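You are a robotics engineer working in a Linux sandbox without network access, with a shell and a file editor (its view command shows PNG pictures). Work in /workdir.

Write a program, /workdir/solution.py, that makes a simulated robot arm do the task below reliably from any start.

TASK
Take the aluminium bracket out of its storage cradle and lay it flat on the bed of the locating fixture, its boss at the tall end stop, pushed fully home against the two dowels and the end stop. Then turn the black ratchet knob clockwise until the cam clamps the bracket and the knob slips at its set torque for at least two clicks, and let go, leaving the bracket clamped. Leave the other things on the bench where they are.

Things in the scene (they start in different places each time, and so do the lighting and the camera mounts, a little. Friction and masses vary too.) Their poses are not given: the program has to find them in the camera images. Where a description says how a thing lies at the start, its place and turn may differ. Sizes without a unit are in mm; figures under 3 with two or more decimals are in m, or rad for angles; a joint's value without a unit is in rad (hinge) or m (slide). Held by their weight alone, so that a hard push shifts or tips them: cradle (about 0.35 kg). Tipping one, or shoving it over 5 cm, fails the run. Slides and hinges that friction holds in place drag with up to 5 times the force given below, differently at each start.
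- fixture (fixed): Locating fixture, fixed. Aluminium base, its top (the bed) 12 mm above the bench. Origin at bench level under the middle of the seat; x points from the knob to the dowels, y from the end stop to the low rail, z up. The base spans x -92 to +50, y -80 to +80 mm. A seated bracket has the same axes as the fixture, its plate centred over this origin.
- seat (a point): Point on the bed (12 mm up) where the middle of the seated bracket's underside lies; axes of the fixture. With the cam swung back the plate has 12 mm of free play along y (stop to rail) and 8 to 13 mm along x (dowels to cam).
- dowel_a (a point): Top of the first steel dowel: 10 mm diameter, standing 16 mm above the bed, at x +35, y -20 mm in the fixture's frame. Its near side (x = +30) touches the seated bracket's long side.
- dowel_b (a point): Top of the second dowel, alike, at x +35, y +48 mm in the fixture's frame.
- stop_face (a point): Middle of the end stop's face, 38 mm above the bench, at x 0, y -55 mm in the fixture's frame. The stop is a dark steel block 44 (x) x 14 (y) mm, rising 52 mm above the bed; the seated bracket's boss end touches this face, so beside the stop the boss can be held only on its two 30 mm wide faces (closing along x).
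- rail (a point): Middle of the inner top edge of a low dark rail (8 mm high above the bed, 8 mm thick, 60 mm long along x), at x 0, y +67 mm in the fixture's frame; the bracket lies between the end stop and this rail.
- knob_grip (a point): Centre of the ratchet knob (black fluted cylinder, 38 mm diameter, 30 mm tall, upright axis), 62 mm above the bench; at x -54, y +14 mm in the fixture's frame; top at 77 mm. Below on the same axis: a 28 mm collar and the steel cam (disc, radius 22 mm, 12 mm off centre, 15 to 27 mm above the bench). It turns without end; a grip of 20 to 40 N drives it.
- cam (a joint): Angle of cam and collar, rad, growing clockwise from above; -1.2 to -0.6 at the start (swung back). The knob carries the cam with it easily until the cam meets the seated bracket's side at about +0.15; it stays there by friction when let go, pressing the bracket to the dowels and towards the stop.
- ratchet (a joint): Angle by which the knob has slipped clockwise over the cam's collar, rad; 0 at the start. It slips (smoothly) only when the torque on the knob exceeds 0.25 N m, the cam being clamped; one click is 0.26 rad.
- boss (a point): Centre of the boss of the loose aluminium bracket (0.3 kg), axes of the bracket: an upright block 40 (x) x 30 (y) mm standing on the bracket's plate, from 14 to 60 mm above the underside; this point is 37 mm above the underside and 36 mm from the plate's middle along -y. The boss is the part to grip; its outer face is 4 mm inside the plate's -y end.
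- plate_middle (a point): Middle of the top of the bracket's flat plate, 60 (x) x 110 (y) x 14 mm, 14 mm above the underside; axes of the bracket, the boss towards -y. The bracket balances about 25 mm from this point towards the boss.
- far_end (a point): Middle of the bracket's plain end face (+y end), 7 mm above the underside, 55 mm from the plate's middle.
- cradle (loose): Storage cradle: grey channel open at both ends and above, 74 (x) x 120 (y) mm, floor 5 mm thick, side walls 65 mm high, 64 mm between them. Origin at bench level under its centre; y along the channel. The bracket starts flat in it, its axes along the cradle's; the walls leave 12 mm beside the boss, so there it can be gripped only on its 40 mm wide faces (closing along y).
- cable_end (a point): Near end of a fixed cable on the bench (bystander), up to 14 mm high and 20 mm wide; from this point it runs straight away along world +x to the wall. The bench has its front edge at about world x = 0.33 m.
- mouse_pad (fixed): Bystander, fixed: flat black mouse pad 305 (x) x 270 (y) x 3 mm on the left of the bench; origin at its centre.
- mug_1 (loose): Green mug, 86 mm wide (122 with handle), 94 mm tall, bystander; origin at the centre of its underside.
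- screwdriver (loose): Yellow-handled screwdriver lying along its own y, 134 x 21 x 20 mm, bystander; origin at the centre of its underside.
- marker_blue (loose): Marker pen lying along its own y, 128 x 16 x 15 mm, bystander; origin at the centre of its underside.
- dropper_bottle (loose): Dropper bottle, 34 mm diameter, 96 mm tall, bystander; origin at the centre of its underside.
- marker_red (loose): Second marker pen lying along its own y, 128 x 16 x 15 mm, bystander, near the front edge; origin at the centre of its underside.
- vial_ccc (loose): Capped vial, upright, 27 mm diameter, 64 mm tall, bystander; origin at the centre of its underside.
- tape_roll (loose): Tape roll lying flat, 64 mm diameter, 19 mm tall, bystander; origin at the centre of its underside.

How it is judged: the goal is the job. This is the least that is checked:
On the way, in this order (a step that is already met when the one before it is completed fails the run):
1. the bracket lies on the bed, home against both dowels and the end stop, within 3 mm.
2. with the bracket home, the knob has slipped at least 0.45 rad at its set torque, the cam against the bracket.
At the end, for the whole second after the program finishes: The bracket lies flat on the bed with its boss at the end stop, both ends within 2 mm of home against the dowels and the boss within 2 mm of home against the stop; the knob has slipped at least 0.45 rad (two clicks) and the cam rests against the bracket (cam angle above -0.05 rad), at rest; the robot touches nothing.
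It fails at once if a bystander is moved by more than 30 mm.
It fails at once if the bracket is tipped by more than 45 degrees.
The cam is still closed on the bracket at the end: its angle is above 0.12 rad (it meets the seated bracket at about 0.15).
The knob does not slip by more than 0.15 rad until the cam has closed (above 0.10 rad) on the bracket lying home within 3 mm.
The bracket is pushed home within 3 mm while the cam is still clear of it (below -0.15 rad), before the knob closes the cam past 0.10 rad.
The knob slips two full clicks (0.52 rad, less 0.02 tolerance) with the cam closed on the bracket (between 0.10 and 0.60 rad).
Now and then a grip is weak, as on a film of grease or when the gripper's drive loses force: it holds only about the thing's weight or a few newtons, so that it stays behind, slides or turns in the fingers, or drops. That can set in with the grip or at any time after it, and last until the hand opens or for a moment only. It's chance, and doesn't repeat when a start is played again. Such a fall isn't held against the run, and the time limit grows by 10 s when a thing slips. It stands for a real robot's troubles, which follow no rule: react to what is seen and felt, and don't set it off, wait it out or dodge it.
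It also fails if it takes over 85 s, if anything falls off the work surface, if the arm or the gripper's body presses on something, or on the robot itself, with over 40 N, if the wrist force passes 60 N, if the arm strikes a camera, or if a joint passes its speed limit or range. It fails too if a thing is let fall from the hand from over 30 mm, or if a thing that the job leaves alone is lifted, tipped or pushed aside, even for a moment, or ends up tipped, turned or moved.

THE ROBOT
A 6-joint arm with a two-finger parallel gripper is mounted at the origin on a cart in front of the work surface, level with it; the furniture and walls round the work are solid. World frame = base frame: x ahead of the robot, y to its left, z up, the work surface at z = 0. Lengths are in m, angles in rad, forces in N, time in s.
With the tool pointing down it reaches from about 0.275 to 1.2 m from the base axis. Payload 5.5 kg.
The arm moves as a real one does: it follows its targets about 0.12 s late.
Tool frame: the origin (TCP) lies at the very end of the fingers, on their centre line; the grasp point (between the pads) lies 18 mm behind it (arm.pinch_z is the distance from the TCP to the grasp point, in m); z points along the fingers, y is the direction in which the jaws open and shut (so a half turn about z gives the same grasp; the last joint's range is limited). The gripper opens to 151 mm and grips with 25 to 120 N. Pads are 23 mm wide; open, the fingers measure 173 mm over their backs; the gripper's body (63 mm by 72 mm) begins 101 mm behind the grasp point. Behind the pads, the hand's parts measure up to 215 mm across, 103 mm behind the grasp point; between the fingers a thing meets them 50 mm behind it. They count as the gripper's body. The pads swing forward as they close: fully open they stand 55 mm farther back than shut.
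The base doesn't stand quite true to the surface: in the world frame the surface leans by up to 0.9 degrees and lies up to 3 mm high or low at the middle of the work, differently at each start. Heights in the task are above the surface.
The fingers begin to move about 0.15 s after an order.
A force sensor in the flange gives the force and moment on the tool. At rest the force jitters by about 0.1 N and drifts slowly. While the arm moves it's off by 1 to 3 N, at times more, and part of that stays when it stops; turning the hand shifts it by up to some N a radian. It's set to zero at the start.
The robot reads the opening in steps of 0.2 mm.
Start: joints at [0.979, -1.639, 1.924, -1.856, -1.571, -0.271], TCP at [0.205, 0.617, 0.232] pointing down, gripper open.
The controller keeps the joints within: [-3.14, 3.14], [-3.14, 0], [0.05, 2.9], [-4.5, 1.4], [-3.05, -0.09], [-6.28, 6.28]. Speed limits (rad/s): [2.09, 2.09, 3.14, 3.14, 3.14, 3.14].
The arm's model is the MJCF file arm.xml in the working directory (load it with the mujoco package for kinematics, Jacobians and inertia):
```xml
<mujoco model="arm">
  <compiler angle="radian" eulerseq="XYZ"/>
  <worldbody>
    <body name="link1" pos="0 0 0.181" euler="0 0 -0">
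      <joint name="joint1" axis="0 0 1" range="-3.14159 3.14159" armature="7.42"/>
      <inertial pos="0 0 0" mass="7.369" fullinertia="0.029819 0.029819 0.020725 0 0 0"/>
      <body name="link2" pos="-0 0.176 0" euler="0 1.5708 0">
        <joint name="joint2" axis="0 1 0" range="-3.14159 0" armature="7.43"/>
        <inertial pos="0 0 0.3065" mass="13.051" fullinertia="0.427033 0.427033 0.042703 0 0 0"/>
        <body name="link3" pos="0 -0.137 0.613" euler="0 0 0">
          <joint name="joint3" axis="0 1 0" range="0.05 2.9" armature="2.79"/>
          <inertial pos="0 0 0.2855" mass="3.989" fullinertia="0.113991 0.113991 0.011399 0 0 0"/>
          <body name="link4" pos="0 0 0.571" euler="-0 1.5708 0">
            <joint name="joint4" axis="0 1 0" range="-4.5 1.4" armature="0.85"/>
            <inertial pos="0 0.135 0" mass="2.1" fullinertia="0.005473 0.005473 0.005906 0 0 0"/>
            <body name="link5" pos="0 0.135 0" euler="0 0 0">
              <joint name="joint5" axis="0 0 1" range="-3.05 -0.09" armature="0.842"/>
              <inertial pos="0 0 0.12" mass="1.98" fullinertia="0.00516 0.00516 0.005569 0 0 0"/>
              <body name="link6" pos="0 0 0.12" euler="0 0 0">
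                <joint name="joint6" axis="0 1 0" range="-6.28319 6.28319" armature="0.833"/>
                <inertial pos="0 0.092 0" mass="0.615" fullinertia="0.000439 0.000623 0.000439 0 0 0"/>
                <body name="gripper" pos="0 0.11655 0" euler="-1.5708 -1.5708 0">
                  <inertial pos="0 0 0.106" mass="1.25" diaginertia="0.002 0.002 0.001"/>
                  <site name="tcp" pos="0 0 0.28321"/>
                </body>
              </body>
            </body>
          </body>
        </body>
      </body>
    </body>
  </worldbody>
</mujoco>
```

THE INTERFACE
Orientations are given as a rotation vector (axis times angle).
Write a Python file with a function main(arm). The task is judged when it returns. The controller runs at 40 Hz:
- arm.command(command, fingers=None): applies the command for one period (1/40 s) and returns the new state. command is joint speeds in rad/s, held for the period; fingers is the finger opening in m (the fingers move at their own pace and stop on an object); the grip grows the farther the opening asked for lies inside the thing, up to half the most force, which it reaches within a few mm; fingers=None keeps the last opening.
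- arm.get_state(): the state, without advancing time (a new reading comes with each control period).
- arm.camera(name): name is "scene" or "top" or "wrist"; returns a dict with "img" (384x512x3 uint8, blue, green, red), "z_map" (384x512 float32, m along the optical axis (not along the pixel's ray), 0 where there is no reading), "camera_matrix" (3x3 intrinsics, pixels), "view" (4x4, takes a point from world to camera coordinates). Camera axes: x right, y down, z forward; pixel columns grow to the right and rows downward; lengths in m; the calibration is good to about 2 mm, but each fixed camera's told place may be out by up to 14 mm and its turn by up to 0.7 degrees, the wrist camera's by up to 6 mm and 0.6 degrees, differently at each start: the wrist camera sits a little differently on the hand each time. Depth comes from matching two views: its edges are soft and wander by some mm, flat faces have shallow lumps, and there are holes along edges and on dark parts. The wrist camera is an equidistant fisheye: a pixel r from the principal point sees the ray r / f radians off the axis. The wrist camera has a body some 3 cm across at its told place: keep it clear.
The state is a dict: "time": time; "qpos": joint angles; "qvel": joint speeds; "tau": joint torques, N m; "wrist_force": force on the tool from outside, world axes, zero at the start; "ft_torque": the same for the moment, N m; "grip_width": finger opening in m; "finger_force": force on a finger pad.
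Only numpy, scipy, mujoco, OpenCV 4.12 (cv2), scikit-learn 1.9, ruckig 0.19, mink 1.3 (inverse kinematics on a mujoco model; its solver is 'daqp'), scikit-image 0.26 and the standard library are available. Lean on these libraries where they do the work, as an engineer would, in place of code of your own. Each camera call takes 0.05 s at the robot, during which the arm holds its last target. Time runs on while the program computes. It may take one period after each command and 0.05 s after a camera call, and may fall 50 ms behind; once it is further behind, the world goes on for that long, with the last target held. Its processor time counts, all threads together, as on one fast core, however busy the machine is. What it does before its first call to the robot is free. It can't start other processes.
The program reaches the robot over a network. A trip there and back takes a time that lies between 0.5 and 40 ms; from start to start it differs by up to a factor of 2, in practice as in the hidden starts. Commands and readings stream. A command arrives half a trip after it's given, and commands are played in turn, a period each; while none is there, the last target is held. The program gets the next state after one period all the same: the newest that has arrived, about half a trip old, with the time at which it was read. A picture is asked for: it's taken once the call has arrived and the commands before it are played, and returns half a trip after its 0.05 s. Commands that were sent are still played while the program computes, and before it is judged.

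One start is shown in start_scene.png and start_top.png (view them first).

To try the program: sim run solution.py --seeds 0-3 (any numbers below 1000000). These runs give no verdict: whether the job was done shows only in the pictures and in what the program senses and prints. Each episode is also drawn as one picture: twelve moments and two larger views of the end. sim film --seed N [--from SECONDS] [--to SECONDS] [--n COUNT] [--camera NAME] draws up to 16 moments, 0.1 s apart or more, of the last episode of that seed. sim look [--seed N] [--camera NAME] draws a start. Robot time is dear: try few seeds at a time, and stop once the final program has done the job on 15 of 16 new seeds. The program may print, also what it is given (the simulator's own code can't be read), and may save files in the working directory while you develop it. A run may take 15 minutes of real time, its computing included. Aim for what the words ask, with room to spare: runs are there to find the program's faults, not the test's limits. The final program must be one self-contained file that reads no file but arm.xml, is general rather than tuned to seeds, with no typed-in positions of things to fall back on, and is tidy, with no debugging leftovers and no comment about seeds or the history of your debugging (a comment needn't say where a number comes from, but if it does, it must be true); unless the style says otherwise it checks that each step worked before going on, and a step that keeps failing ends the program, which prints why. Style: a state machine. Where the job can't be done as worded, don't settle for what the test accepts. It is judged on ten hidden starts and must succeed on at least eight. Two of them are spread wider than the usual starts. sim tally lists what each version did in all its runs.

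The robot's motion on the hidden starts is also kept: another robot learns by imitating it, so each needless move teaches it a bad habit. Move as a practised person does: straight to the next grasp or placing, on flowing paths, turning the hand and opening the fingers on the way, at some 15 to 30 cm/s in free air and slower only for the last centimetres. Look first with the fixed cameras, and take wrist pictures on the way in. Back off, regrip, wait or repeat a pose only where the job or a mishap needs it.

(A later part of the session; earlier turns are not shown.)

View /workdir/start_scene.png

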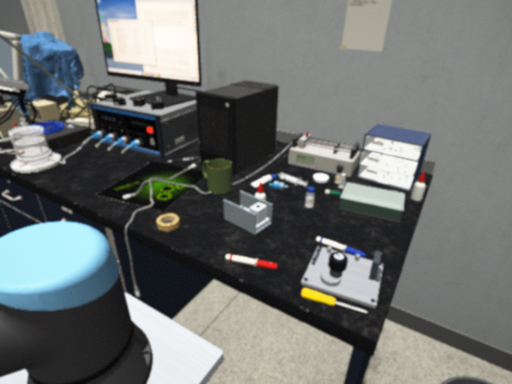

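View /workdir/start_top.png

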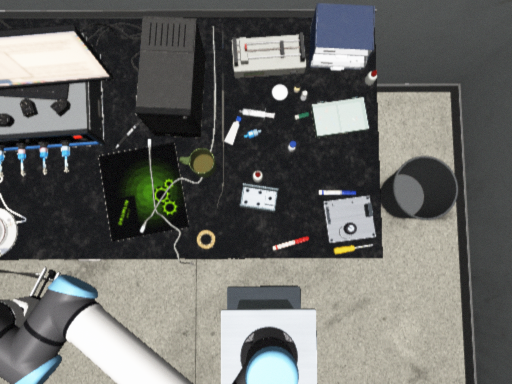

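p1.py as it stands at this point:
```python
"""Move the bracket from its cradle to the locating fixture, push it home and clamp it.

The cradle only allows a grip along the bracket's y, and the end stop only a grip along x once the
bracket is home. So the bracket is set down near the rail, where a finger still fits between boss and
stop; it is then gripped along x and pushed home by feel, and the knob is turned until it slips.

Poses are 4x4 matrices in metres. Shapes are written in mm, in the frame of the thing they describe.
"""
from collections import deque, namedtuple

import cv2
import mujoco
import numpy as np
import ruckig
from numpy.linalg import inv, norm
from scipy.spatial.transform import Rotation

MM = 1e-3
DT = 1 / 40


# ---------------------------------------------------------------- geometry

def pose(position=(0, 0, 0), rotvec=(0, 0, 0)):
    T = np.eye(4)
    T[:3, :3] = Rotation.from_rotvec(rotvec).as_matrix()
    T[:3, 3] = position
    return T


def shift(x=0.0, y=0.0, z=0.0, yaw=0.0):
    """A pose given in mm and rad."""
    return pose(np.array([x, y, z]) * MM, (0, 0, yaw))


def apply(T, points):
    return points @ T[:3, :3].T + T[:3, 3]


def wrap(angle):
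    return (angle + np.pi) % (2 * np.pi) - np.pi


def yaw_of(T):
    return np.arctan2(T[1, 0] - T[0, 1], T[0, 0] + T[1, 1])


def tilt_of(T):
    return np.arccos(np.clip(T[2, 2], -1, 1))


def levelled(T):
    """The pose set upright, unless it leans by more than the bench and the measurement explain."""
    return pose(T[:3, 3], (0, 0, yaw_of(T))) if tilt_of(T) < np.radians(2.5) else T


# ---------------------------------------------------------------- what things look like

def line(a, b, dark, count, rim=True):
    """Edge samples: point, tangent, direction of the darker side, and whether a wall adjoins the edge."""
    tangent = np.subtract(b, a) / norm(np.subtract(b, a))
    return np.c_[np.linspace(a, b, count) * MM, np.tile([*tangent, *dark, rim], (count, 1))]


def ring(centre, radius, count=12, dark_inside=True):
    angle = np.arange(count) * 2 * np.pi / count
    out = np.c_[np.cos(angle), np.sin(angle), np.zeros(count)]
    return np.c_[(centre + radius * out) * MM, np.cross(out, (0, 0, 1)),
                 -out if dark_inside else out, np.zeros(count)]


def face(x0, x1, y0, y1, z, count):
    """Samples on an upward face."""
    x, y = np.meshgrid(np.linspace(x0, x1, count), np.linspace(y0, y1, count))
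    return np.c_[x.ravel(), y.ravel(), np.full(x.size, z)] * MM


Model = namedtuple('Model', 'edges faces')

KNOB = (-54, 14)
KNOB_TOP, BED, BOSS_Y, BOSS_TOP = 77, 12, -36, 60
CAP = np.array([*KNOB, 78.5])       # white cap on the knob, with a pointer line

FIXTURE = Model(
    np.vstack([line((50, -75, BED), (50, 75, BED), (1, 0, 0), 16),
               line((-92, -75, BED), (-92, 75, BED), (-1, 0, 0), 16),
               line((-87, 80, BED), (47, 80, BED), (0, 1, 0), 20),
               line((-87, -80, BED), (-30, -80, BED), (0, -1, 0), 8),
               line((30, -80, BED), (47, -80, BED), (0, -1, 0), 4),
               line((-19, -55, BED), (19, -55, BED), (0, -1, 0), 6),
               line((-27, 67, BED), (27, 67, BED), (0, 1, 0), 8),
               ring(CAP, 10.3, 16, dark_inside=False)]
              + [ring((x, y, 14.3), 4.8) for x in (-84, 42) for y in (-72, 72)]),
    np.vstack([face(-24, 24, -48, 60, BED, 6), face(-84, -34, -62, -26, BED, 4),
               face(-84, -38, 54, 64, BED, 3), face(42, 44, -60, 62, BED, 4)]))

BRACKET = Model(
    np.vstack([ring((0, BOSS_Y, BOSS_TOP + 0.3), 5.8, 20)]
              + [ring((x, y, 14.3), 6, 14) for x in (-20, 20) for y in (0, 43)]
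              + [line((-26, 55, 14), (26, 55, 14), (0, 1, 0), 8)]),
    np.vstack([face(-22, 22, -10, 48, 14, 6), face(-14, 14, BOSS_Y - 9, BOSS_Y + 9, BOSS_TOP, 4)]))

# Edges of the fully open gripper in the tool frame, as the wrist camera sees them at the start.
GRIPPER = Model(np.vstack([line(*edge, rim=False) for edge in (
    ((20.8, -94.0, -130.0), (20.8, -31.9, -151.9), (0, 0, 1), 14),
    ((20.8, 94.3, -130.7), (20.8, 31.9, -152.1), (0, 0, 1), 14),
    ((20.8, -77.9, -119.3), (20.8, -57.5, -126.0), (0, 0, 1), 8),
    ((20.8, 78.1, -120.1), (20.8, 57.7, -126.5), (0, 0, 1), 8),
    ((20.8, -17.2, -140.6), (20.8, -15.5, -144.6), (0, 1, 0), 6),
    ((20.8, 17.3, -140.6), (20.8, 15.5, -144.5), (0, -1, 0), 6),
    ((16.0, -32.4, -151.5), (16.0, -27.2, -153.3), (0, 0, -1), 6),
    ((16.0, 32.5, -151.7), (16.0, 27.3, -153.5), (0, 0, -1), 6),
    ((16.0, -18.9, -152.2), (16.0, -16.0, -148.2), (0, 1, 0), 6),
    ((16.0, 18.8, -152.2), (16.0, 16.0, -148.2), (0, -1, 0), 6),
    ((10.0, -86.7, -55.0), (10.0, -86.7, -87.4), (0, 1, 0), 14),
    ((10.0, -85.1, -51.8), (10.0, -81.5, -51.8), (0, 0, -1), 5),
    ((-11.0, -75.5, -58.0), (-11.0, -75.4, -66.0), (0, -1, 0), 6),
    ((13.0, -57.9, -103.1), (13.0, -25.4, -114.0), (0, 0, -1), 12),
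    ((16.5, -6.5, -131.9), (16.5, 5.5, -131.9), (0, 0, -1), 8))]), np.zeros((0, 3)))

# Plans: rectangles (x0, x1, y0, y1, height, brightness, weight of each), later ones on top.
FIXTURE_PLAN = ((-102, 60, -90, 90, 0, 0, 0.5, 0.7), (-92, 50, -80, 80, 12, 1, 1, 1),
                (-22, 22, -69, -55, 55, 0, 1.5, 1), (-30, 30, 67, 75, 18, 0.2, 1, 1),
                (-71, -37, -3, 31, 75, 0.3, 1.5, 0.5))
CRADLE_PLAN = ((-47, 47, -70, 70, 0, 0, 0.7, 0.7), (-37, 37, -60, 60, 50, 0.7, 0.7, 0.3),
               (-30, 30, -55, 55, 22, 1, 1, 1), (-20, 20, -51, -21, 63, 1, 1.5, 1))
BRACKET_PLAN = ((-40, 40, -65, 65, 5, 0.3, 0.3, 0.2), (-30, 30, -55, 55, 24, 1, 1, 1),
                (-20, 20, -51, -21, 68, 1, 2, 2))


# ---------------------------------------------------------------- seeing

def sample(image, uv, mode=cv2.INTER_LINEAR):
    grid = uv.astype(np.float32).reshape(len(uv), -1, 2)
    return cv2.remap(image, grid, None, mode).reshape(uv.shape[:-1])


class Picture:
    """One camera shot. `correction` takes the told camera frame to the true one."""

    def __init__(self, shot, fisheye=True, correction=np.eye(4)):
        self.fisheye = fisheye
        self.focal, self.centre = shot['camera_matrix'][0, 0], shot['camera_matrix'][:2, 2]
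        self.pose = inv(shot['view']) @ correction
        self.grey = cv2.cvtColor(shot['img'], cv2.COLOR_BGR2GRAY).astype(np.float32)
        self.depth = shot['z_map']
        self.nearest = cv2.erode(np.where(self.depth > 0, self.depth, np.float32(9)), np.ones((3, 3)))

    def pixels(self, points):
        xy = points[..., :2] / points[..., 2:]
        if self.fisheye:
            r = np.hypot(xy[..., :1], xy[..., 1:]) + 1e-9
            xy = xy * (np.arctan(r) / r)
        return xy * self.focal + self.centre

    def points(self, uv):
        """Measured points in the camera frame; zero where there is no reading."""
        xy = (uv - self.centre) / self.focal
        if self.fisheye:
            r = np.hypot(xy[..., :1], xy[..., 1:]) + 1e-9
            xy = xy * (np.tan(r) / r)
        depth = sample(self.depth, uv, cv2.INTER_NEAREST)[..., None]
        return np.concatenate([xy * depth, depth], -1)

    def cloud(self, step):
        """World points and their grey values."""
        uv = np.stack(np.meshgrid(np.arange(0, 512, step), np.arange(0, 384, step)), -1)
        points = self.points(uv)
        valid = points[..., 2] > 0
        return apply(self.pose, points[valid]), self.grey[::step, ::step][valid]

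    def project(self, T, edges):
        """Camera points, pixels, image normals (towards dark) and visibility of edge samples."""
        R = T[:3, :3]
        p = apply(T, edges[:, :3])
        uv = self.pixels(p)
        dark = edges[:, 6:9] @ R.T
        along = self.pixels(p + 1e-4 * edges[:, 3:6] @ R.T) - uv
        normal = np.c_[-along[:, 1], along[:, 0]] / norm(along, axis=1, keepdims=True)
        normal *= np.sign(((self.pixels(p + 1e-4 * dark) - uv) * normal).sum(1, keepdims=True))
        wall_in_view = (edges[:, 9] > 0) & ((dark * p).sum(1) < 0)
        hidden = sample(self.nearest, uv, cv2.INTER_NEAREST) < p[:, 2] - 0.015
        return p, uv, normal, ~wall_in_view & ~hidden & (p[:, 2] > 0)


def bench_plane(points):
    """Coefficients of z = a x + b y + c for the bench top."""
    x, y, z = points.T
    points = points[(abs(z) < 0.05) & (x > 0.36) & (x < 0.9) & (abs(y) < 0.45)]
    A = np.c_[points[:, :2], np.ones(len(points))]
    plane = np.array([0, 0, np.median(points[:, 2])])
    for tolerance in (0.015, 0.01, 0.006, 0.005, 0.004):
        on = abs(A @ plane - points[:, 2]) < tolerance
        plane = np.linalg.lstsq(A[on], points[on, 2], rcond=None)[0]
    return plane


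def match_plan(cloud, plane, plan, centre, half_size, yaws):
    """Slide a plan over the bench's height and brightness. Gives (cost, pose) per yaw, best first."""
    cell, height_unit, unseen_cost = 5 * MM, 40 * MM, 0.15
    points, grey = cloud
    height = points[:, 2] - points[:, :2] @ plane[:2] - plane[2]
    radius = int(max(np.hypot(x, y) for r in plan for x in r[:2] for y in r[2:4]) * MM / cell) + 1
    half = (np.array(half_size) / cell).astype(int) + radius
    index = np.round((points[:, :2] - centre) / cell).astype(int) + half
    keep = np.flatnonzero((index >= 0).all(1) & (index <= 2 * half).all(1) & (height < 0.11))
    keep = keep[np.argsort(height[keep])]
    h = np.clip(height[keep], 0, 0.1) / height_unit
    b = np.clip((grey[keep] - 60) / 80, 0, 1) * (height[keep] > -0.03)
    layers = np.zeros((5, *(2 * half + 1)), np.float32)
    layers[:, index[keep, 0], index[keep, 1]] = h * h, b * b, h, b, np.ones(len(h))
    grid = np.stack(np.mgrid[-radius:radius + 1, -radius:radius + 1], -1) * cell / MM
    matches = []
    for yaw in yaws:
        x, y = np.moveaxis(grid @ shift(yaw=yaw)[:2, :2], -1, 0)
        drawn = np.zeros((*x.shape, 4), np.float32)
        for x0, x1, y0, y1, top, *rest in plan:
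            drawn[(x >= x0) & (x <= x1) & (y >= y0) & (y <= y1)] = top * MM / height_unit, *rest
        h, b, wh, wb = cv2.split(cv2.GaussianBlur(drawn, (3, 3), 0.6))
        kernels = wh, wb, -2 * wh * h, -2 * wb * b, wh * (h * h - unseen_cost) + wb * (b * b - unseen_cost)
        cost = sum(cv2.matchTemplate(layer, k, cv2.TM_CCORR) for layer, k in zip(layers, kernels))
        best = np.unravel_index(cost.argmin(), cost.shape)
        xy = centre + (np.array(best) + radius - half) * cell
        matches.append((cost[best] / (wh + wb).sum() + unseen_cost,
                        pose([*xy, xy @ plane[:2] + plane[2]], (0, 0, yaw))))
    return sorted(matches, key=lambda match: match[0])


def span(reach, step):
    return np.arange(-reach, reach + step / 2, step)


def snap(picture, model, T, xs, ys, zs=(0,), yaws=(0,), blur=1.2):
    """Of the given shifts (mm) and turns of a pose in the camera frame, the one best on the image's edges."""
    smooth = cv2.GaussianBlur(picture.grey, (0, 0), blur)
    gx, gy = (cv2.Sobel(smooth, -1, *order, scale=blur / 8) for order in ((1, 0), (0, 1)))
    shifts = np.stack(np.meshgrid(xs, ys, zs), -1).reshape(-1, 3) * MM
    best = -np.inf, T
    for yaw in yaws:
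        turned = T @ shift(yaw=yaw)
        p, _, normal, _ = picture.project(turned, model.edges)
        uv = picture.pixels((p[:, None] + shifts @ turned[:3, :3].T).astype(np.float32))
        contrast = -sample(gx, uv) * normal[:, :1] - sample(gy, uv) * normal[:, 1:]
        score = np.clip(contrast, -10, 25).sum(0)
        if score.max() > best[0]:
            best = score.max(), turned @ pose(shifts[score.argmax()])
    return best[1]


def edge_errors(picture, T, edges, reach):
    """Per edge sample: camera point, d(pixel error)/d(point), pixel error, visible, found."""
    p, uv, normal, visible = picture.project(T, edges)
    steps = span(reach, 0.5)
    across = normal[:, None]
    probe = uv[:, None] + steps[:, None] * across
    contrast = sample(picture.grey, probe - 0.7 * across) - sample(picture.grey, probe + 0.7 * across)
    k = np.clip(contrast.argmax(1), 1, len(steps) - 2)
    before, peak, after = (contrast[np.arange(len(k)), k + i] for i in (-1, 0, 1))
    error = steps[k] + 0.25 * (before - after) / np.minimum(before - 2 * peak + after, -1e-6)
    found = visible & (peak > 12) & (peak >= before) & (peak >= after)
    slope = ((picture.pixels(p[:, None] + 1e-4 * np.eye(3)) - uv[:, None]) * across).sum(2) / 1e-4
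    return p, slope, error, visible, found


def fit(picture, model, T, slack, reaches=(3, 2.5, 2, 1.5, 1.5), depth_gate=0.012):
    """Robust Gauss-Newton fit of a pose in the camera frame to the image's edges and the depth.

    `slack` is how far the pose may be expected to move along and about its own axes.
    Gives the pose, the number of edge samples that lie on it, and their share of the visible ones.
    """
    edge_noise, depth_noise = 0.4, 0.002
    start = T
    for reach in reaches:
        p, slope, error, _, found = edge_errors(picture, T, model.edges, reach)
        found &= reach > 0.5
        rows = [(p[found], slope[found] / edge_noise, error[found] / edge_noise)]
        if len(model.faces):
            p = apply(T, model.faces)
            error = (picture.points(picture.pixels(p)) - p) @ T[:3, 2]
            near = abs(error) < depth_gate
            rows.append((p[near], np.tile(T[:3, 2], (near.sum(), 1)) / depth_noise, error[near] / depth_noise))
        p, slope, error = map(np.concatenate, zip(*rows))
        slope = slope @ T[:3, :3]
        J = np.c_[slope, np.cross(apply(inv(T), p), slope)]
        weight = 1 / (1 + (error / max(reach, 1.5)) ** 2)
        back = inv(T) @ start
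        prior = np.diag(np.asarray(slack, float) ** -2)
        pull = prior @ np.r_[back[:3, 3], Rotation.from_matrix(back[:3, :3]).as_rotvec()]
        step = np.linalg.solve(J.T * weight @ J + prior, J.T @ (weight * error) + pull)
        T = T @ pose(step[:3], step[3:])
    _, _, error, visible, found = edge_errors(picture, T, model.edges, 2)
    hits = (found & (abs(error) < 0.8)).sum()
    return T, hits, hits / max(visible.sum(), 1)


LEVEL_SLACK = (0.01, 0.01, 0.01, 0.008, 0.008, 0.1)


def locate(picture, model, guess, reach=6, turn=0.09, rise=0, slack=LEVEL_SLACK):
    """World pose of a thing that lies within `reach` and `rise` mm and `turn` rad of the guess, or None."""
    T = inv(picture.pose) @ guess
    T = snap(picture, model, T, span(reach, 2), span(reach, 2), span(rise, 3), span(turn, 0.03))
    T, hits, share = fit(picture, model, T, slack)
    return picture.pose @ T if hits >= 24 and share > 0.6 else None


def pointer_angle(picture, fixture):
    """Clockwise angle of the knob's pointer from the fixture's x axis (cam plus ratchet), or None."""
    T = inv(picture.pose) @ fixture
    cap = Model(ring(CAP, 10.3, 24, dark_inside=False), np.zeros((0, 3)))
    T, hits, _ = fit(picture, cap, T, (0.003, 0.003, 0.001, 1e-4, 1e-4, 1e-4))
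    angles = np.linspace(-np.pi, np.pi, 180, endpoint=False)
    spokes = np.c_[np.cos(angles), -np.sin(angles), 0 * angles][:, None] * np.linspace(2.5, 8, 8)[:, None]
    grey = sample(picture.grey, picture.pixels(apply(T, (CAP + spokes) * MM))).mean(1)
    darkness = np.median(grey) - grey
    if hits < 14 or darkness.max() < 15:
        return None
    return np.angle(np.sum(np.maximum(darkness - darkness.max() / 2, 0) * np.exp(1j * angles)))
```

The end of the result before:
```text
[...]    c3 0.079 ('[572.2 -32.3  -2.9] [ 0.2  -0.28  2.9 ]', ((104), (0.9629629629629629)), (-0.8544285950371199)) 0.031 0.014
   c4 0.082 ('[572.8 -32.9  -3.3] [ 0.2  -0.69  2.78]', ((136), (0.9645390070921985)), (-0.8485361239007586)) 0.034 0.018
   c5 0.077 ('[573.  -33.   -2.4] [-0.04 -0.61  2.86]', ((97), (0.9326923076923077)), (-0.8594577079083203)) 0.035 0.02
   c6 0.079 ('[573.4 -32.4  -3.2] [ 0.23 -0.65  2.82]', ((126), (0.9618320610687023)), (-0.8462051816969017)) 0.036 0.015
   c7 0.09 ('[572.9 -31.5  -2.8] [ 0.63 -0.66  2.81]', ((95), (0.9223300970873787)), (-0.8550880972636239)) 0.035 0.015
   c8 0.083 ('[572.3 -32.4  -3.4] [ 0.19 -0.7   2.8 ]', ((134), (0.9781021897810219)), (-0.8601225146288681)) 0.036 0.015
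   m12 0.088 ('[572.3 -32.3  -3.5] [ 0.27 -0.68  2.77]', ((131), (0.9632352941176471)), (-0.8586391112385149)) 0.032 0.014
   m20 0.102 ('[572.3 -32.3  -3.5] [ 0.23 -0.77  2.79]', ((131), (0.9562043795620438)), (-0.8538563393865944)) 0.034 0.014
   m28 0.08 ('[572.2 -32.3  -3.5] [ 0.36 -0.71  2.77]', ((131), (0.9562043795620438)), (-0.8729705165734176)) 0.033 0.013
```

```bash
cd /workdir; python - <<'E'
s=open('p1.py').read()
a=s.index('def levelled');b=s.index('# ---------------------------------------------------------------- what things')
s=s[:a]+s[b:]
s=s.replace('from collections import deque, namedtuple','from collections import Counter, deque, namedtuple')
open('p1.py','w').write(s)
E
cat > p2.py <<'E'


# ---------------------------------------------------------------- moving

FLIP = np.diag([1.0, -1, -1, 1])    # hand frame (at the TCP, z up) to tool frame
FAST, NEAR, CREEP = 0.28, 0.10, 0.010


class Stroke:
    """A jerk-limited straight move. Strokes that overlap in time add up to a rounded path."""

    def __init__(self, delta, speed):
        self.delta, self.time, self.done = delta, 0.0, 0.0
        self.length = max(norm(delta[:3]), 0.16 * norm(delta[3:]), 1e-6)
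        limits = ruckig.InputParameter(1)
        limits.target_position = [self.length]
        limits.max_velocity, limits.max_acceleration, limits.max_jerk = [speed], [0.8], [5.0]
        self.profile = ruckig.Trajectory(1)
        ruckig.Ruckig(1).calculate(limits, self.profile)

    def advance(self, dt):
        self.time = min(self.time + dt, self.profile.duration)
        before, self.done = self.done, self.profile.at_time(self.time)[0][0] / self.length
        return self.delta * (self.done - before)


class Hand:
    """Cartesian control of the hand. Targets are (x, y, z, yaw, lean about x, lean about y)."""

    def __init__(self, arm):
        self.model = mujoco.MjModel.from_xml_path('arm.xml')
        self.data = mujoco.MjData(self.model)
        self.arm = arm
        self.state = arm.get_state()
        self.q = self.state['qpos'].copy()
        self.target = self.coordinates(self.pose, 0.0)
        self.strokes = []
        self.fingers = None
        self.wrenches = deque([np.zeros(6)], maxlen=6)
        self.zero = np.zeros(6)

    @staticmethod
    def coordinates(T, near_yaw):
        axis = np.cross((0, 0, 1), T[:3, 2])
        lean = axis / np.sinc(tilt_of(T) / np.pi)
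        return np.r_[T[:3, 3], near_yaw + wrap(yaw_of(T) - near_yaw), lean[:2]]

    @staticmethod
    def pose_of(target):
        return pose(target[:3], (*target[4:], 0)) @ shift(yaw=target[3])

    def forward(self, q):
        self.data.qpos[:] = q
        mujoco.mj_kinematics(self.model, self.data)
        T = pose(self.data.site_xpos[0])
        T[:3, :3] = self.data.site_xmat[0].reshape(3, 3)
        return T @ FLIP

    def inverse(self, T):
        q, J = self.q.copy(), np.zeros((6, 6))
        for _ in range(2):
            now = self.forward(q)
            mujoco.mj_comPos(self.model, self.data)
            mujoco.mj_jacSite(self.model, self.data, J[:3], J[3:], 0)
            turn = Rotation.from_matrix(T[:3, :3] @ now[:3, :3].T).as_rotvec()
            q += np.linalg.solve(J, np.r_[T[:3, 3] - now[:3, 3], turn])
        return q

    @property
    def pose(self):
        return self.forward(self.state['qpos'])

    @property
    def remaining(self):
        return sum((s.delta * (1 - s.done) for s in self.strokes), np.zeros(6))

    @property
    def goal(self):
        return self.pose_of(self.target + self.remaining)

    def wrench(self, periods=1):
        """Force and moment since the last tare, averaged over the latest periods."""
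        return np.mean(list(self.wrenches)[-periods:], 0) - self.zero

    def tare(self):
        self.zero = np.mean(self.wrenches, 0)

    def head_for(self, T, speed=FAST):
        """Add the stroke that makes the path end at T."""
        end = self.target + self.remaining
        delta = self.coordinates(T, end[3]) - end
        delta[3] -= 2 * np.pi * np.trunc((end[3] + delta[3]) / 5.0)     # keep the last joint in range
        self.strokes.append(Stroke(delta, speed))

    def step(self, pace=1.0):
        for stroke in self.strokes:
            self.target = self.target + stroke.advance(pace * DT)
        self.strokes = [s for s in self.strokes if s.time < s.profile.duration]
        speeds = (self.inverse(self.pose_of(self.target)) - self.q) / DT
        speeds /= max(1, abs(speeds).max() / 1.9)
        self.q += speeds * DT
        self.state = self.arm.command(speeds, self.fingers)
        self.wrenches.append(np.r_[self.state['wrist_force'], self.state['ft_torque']])

    def wait(self, seconds):
        for _ in range(round(seconds / DT)):
            self.step()

    def brake(self):
        """Come smoothly to rest on the path."""
        for pace in np.linspace(1, 0, 10)[1:-1]:
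            if self.strokes:
                self.step(pace)
        self.strokes = []

    def yield_now(self):
        """Give up the path and stay where the hand is, not where it was sent."""
        self.strokes = []
        self.target = self.coordinates(self.pose, self.target[3])
        self.step()


# ---------------------------------------------------------------- the job

class Mishap(Exception):
    """Something went wrong; `state` is where the job picks up."""

    def __init__(self, why, state):
        super().__init__(why)
        self.state = state


class GiveUp(Exception):
    pass


HOME = shift(z=BED)                                  # seated bracket in the fixture
SET_DOWN = shift(-2.5, 9.8, BED)                     # clear of knob and dowels, a finger's room at the stop
CARRY_GRIP = shift(0, BOSS_Y, 30)                    # hand on the bracket, closing along its y
PUSH_GRIP = shift(0, BOSS_Y, 26, np.pi / 2)          # hand on the bracket, closing along its x
CARRY_HEIGHT = 120                                   # underside above the bench: clears the tallest bystander
CLEAR_HEIGHT = KNOB_TOP + 10                         # fingertips above the bench: clears the fixture
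CAM_CONTACT, CLICK = 0.17, 0.26
MAX_VISITS = 5


class Job:
    """The state machine: each state is a method that returns the next one."""

    def __init__(self, arm):
        self.arm = arm
        self.hand = Hand(arm)
        self.correction = np.eye(4)     # told to true wrist camera
        self.mount = None               # true wrist camera in the hand frame
        self.bench = self.fixture = self.bracket = None
        self.in_hand = None             # bracket in the hand frame while it is carried
        self.knob_angle = None

    def run(self):
        visits = Counter()
        state, why = self.look, ''
        while state:
            visits[state] += 1
            if visits[state] > MAX_VISITS:
                raise GiveUp(f'"{state.__name__}" keeps failing: {why}')
            print(f'{self.hand.state["time"]:5.1f} s  {state.__name__}')
            try:
                state = state()
            except Mishap as mishap:
                state, why = mishap.state, str(mishap)
                print(f'         {why}')

    # -- shared skills

    def wrist_picture(self):
        return Picture(self.arm.camera('wrist'), True, self.correction)

    def height(self, T):
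        """Height of a pose above the bench, in mm."""
        return (T[2, 3] - T[:2, 3] @ self.bench[:2] - self.bench[2]) / MM

    def raised(self, T, height):
        """The pose moved vertically to a height above the bench."""
        return shift(z=height - self.height(T)) @ T

    def follow(self, until=lambda: False, bump=None):
        """Run along the path until it ends or the condition holds, watching the load and the wrist."""
        hand = self.hand
        while hand.strokes and not until():
            hand.step()
            if self.in_hand is not None and hand.state['grip_width'] < 24 * MM:
                hand.brake()
                raise Mishap('the bracket slipped out of the fingers', self.recover)
            if bump and hand.wrench()[2] > bump:
                hand.yield_now()
                raise Mishap('bumped into something on the way down', self.recover)

    def within(self, across=np.inf, up=np.inf, turn=np.inf):
        """Condition: no more than so many mm (and rad) of the path are left."""
        def test():
            left = self.hand.remaining
            return norm(left[:2]) <= across * MM and abs(left[2]) <= up * MM and abs(left[3]) <= turn
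        return test

    def grip(self, width):
        """Close on a thing of the given width (mm). True once it is held firmly."""
        hand = self.hand
        hand.fingers = (width - 15) * MM
        firm = 0
        for _ in range(round(0.9 / DT)):
            hand.step()
            on_it = abs(hand.state['grip_width'] / MM - width) < 3
            firm = firm + 1 if on_it and hand.state['finger_force'] > 25 else 0
            if firm >= 3:
                return True
        return False

    def release(self, width):
        """Open to the given width (mm) and return once the pads are off the thing."""
        hand = self.hand
        self.in_hand = None
        held = hand.state['grip_width']
        hand.fingers = width * MM
        for _ in range(round(0.8 / DT)):
            hand.step()
            if hand.state['grip_width'] > min(held + 4 * MM, hand.fingers - 0.6 * MM):
                break

    def find_fixture(self, picture, reach=4):
        found = locate(picture, FIXTURE, self.fixture, reach, reach / 100)
        if found is not None:
            self.fixture = found
            self.bench = np.r_[-found[:2, 2] / found[2, 2], found[:3, 3] @ found[:3, 2] / found[2, 2]]
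        return found is not None

    def find_held(self, picture):
        """Measure how the carried bracket sits: it can slide and turn between the pads, nothing else."""
        hand_pose = picture.pose @ inv(self.mount)
        T = inv(self.mount) @ self.in_hand
        T = snap(picture, BRACKET, T, span(6, 2), span(2, 2), np.arange(-30, 5, 2))
        T, hits, share = fit(picture, BRACKET, T, (0.01, 0.002, 0.01, 0.003, 0.03, 0.02))
        if hits >= 24 and share > 0.6:
            self.in_hand = self.mount @ T
        self.bracket = hand_pose @ self.in_hand
        return hits >= 24 and share > 0.6

    def home_error(self):
        """How far the bracket's worst corner lies from home, in mm."""
        corners = np.array([(x, y, 0) for x in (-30, 30) for y in (-55, 55)]) * MM
        error = (apply(inv(self.fixture @ HOME) @ self.bracket, corners) - corners) / MM
        return max(abs(error[:, :2]).max(), abs(error[:, 2]).max() / 3)

    def find_on_bed(self, picture):
        """Measure fixture and bracket in one picture, so that the camera's errors cancel."""
        relative = inv(self.fixture) @ self.bracket
        self.find_fixture(picture)
        found = locate(picture, BRACKET, self.fixture @ relative, reach=14, turn=0.06)
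        if found is not None:
            self.bracket = found
        return found is not None

    # -- states

    def look(self):
        """Find the wrist camera's true mount from the open gripper, and the things from above."""
        picture = self.wrist_picture()
        told = inv(self.hand.pose @ FLIP) @ picture.pose
        T = snap(picture, GRIPPER, inv(told), *[span(9, 1.5)] * 3, blur=3)
        T, hits, _ = fit(picture, GRIPPER, T, [0.01] * 6, reaches=(8, 6, 4, 3, 2, 2, 1.5, 1.5))
        if hits < 70:
            raise Mishap('cannot make out the gripper in the wrist picture', self.look)
        self.correction, self.mount = inv(told) @ inv(T), FLIP @ inv(T)

        cloud = Picture(self.arm.camera('top'), False).cloud(1)
        self.bench = bench_plane(cloud[0])
        found = []
        for name, plan in (('fixture', FIXTURE_PLAN), ('cradle', CRADLE_PLAN)):
            cost, T = match_plan(cloud, self.bench, plan, *WORK_AREA, ALL_YAWS)[0]
            if cost > 0.135:
                raise Mishap(f'cannot find the {name} from above', self.look)
            found.append(T)
        self.fixture, self.bracket = found[0], found[1] @ shift(z=5)
        return self.approach

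    def approach(self):
        """Travel to the bracket and find it with the wrist camera on the way in."""
        hand = self.hand
        hand.fingers = 48 * MM
        hand.head_for(self.raised(self.bracket @ CARRY_GRIP @ shift(x=-15), 155))
        for left in (60, 15, 0):
            self.follow(self.within(across=left))
            picture = self.wrist_picture()
            cloud = picture.cloud(3)
            bench = bench_plane(cloud[0])
            yaws = yaw_of(self.bracket) + span(0.16, 0.08)
            guess = match_plan(cloud, bench, CRADLE_PLAN, self.bracket[:2, 3], (0.05, 0.05), yaws)[0][1]
            found = locate(picture, BRACKET, guess @ shift(z=5), reach=8, rise=3)
            if found is not None:
                # The top camera's error is much the same at the fixture.
                self.fixture = pose(found[:3, 3] - self.bracket[:3, 3]) @ self.fixture
                self.bench[2] += (self.height(found) - 5) * MM
                self.bracket = found
                return self.pick
        raise Mishap('the bracket is not where the top camera saw it', self.recover)

    def pick(self):
        """Come down over the boss and grip it along y."""
        hand = self.hand
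        hand.fingers = 48 * MM
        grip = self.bracket @ CARRY_GRIP
        rise = max(self.height(hand.goal) - self.height(grip), 0)
        hand.head_for(grip @ shift(z=rise))
        self.follow(self.within(across=25, turn=0.15))
        hand.tare()
        hand.head_for(grip @ shift(z=25), 0.2)
        self.follow(self.within(up=25), bump=10)
        hand.head_for(grip, NEAR)
        self.follow(bump=10)
        if not self.grip(30):
            raise Mishap('no firm grip on the boss', self.recover)
        self.in_hand = inv(CARRY_GRIP)
        return self.carry

    def carry(self):
        """Lift the bracket clear and take it over the bed, finding the fixture on the way in."""
        hand = self.hand
        hand.head_for(self.raised(hand.goal @ self.in_hand, CARRY_HEIGHT) @ inv(self.in_hand), 0.22)
        self.follow(self.within(up=32))

        def over_bed():
            return self.raised(self.fixture @ SET_DOWN, CARRY_HEIGHT) @ inv(self.in_hand)

        hand.head_for(over_bed())
        for left in (50, 10, 0):
            self.follow(self.within(across=left, up=10))
            picture = self.wrist_picture()
            if self.find_fixture(picture, reach=14) and self.find_held(picture):
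                hand.head_for(over_bed())
                return self.set_down
        raise GiveUp('cannot make out the fixture and the carried bracket')

    def set_down(self):
        """Lower the bracket between knob, dowels, stop and rail until the bed is felt, and let go."""
        hand = self.hand

        def over_bed(rise):
            return self.fixture @ SET_DOWN @ shift(z=rise) @ inv(self.in_hand)

        self.follow(self.within(across=12, turn=0.1))
        hand.head_for(over_bed(35), 0.18)
        self.follow(self.within(up=25))
        picture = self.wrist_picture()
        self.find_fixture(picture)
        self.find_held(picture)
        hand.tare()
        hand.head_for(over_bed(3), 0.06)
        self.follow(self.within(up=1.5), bump=8)
        hand.head_for(over_bed(-5), CREEP)
        self.follow(lambda: hand.wrench(2)[2] > 6)
        hand.yield_now()
        self.bracket = self.fixture @ SET_DOWN
        self.release(33)
        return self.regrip

    def regrip(self):
        """Rise past the stop, turn the hand a quarter turn and grip the boss along x."""
        hand = self.hand
        hand.head_for(self.raised(hand.goal, CLEAR_HEIGHT + 3), 0.15)
        self.follow(lambda: self.height(hand.pose) > 60)
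        hand.fingers = 56 * MM
        self.follow(lambda: self.height(hand.pose) > 72)
        hand.head_for(self.raised(self.bracket @ PUSH_GRIP, CLEAR_HEIGHT + 3))
        self.follow(self.within(turn=0.25))
        if not self.find_on_bed(self.wrist_picture()) or not self.lies_in_seat():
            raise Mishap('the bracket does not lie flat in the seat', self.recover)
        return self.push_home

    def lies_in_seat(self):
        T = inv(self.fixture @ HOME) @ self.bracket
        x, y, z = T[:3, 3] / MM
        return -16 < x < 3 and -3 < y < 15 and abs(z) < 3 and tilt_of(T) < 0.035 and abs(yaw_of(T)) < 0.3

    def push_home(self):
        """Slide the bracket into its corner and press until both dowels and the stop push back."""
        hand = self.hand
        relative = inv(self.fixture) @ self.bracket
        lying = self.fixture @ pose((*relative[:2, 3], BED * MM), (0, 0, yaw_of(relative)))
        hand.fingers = 56 * MM
        hand.head_for(self.raised(lying @ PUSH_GRIP, self.height(hand.goal)))
        self.follow(self.within(across=2, turn=0.04))
        hand.tare()
        hand.head_for(lying @ PUSH_GRIP, 0.12)
        self.follow(bump=10)
        hand.wait(0.1)
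        hand.tare()
        if not self.grip(40):
            self.release(56)
            raise Mishap('no firm grip on the boss', self.push_home)
        hand.head_for(self.fixture @ HOME @ shift(-1, 1) @ PUSH_GRIP, 0.03)
        self.follow(lambda: norm(hand.wrench()[:2]) > 12)
        hand.strokes = []

        R = self.fixture[:3, :3]
        wanted = np.array([-10, 10, 3])
        between_dowels = np.array([0, 14 - BOSS_Y, 0]) * MM      # from the grip
        pressed = 0
        for _ in range(round(3 / DT)):
            wrench = hand.wrench(2)
            force = wrench[:3] @ R
            moment = wrench[5] - np.cross(between_dowels, force)[2]
            turn = 0.02 * moment
            speed = np.clip(0.25 * MM * (force - wanted), -0.006, 0.006) - np.cross((0, 0, turn), between_dowels)
            hand.target[:4] += np.r_[R @ speed, turn] * DT
            hand.step()
            pressed = pressed + 1 if force[0] < -7 and force[1] > 7 and abs(moment) < 0.2 else 0
            if pressed >= 4:
                break
        self.bracket = self.fixture @ HOME
        self.release(56)
        return self.reach_knob

    def knob_grip(self, yaw):
        return self.fixture @ shift(*KNOB, KNOB_TOP - 24, yaw)

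    def reach_knob(self):
        """Hop over to the knob, checking on the way that the bracket stayed home."""
        hand = self.hand
        hand.head_for(self.raised(hand.goal, CLEAR_HEIGHT + 3), 0.2)
        self.follow(self.within(up=30))
        picture = self.wrist_picture()
        if not self.find_on_bed(picture) or not self.lies_in_seat():
            raise Mishap('the bracket does not lie flat in the seat', self.recover)
        print('         off home by', round(self.home_error(), 2))
        if self.home_error() > 1.5:
            hand.brake()
            raise Mishap(f'the bracket is {self.home_error():.1f} mm from home', self.push_home)
        self.knob_angle = pointer_angle(picture, self.fixture)
        print('         knob', self.knob_angle)
        self.follow(self.within(up=14))
        hand.head_for(self.raised(self.knob_grip(np.pi / 2), CLEAR_HEIGHT + 3))
        self.follow(self.within(across=8))
        hand.tare()
        hand.head_for(self.knob_grip(np.pi / 2), 0.12)
        self.follow(bump=10)
        return self.turn_knob

    def turn_knob(self):
        """Turn clockwise until the cam has closed and the knob has slipped three clicks."""
        hand = self.hand
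        hand.wait(0.1)
        hand.tare()
        if not self.grip(38):
            self.release(56)
            raise Mishap('no firm grip on the knob', self.turn_knob)
        turn = CAM_CONTACT + 3 * CLICK - self.knob_angle
        hand.strokes.append(Stroke(np.array([0, 0, 0, -turn, 0, 0]), 0.16))
        while hand.strokes:
            force = hand.wrench(2)[:3]
            hand.target[:3] += 0.2 * MM * (force - np.clip(force, -4, 4)) * DT
            hand.step()
        hand.wait(0.15)
        self.release(56)
        return self.withdraw

    def withdraw(self):
        hand = self.hand
        hand.head_for(self.raised(hand.goal, 140), 0.2)
        self.follow()
        picture = self.wrist_picture()
        print(self.find_on_bed(picture), self.home_error(), pointer_angle(picture, self.fixture))
        return None

    def recover(self):
        raise GiveUp('x')


WORK_AREA = np.array([0.6, -0.05]), (0.24, 0.36)
ALL_YAWS = np.arange(36) * np.pi / 18


def main(arm):
    try:
        Job(arm).run()
    except GiveUp as reason:
        print('Stopped:', reason)
E
cat > wrap.py <<'E'

import pickle as _pk, time as _t, os as _os
_main=main
class _Arm:
    def __init__(s,a): s.a=a;s.log=[];s.shots=[];s.pinch_z=a.pinch_z;s.job=None
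    def get_state(s): return s.a.get_state()
    def command(s,c,f=None):
        f=_hook(s,f);st=s.a.command(c,f);s.log.append((st,np.array(c),f,s.job.hand.target.copy(),s.job.hand.zero.copy()));return st
    def camera(s,n):
        c=s.a.camera(n);j=s.job;s.shots.append((n,c,s.a.get_state(),dict(fixture=j.fixture,bracket=j.bracket,in_hand=j.in_hand,correction=j.correction,mount=j.mount,bench=None if j.bench is None else j.bench.copy())));return c
_init=Job.__init__
def _i(self,arm): arm.job=self;_init(self,arm)
Job.__init__=_i
def _hook(s,f): return f
def main(arm):
    a=_Arm(arm)
    try:_main(a)
    finally:
        _os.makedirs('logs',exist_ok=True);n=f'logs/{_t.time_ns()//1000000%100000000}.pkl';_pk.dump((a.log,a.shots),open(n,'wb'));print('log',n)
E
cat p1.py p2.py > solution.py; cat solution.py wrap.py > dev.py; sim run dev.py --seeds 0-1
```

```text
seed 0: ran (23.35 s, 0.16 s of it while the program computed)
  peaks (forces smoothed over 0.04 s; joint_speed as a share of its limit): {'wrist_N': 13.55, 'joint_speed': 0.55}
  printed:
      0.0 s  look
      0.0 s  approach
      3.1 s  pick
      4.8 s  carry
      6.5 s  set_down
      8.6 s  regrip
     10.1 s  push_home
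     14.2 s  reach_knob
             off home by 0.66
             knob -1.170962612802976
     15.9 s  turn_knob
             no firm grip on the knob
     17.1 s  turn_knob
             no firm grip on the knob
     18.4 s  turn_knob
             no firm grip on the knob
     19.6 s  turn_knob
             no firm grip on the knob
     20.8 s  turn_knob
             no firm grip on the knob
    Stopped: "turn_knob" keeps failing: no firm grip on the knob
    log logs/21887992.pkl
seed 1: ran (23.13 s, 0.16 s of it while the program computed)
  peaks (forces smoothed over 0.04 s; joint_speed as a share of its limit): {'wrist_N': 14.66, 'joint_speed': 0.55}
  printed:
      0.0 s  look
      0.0 s  approach
      3.4 s  pick
      5.3 s  carry
      6.6 s  set_down
      8.7 s  regrip
     10.2 s  push_home
     14.1 s  reach_knob
             off home by 0.79
             knob -0.7195602493016381
     15.8 s  turn_knob
             no firm grip on the knob
     17.0 s  turn_knob
             no firm grip on the knob
     18.2 s  turn_knob
             no firm grip on the knob
     19.4 s  turn_knob
             no firm grip on the knob
     20.6 s  turn_knob
             no firm grip on the knob
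    Stopped: "turn_knob" keeps failing: no firm grip on the knob
    log logs/21884190.pkl
seed 0 drawn, picture: /workdir/pics/film_18_0.png
seed 1 drawn, picture: /workdir/pics/film_18_1.png
2 run
```

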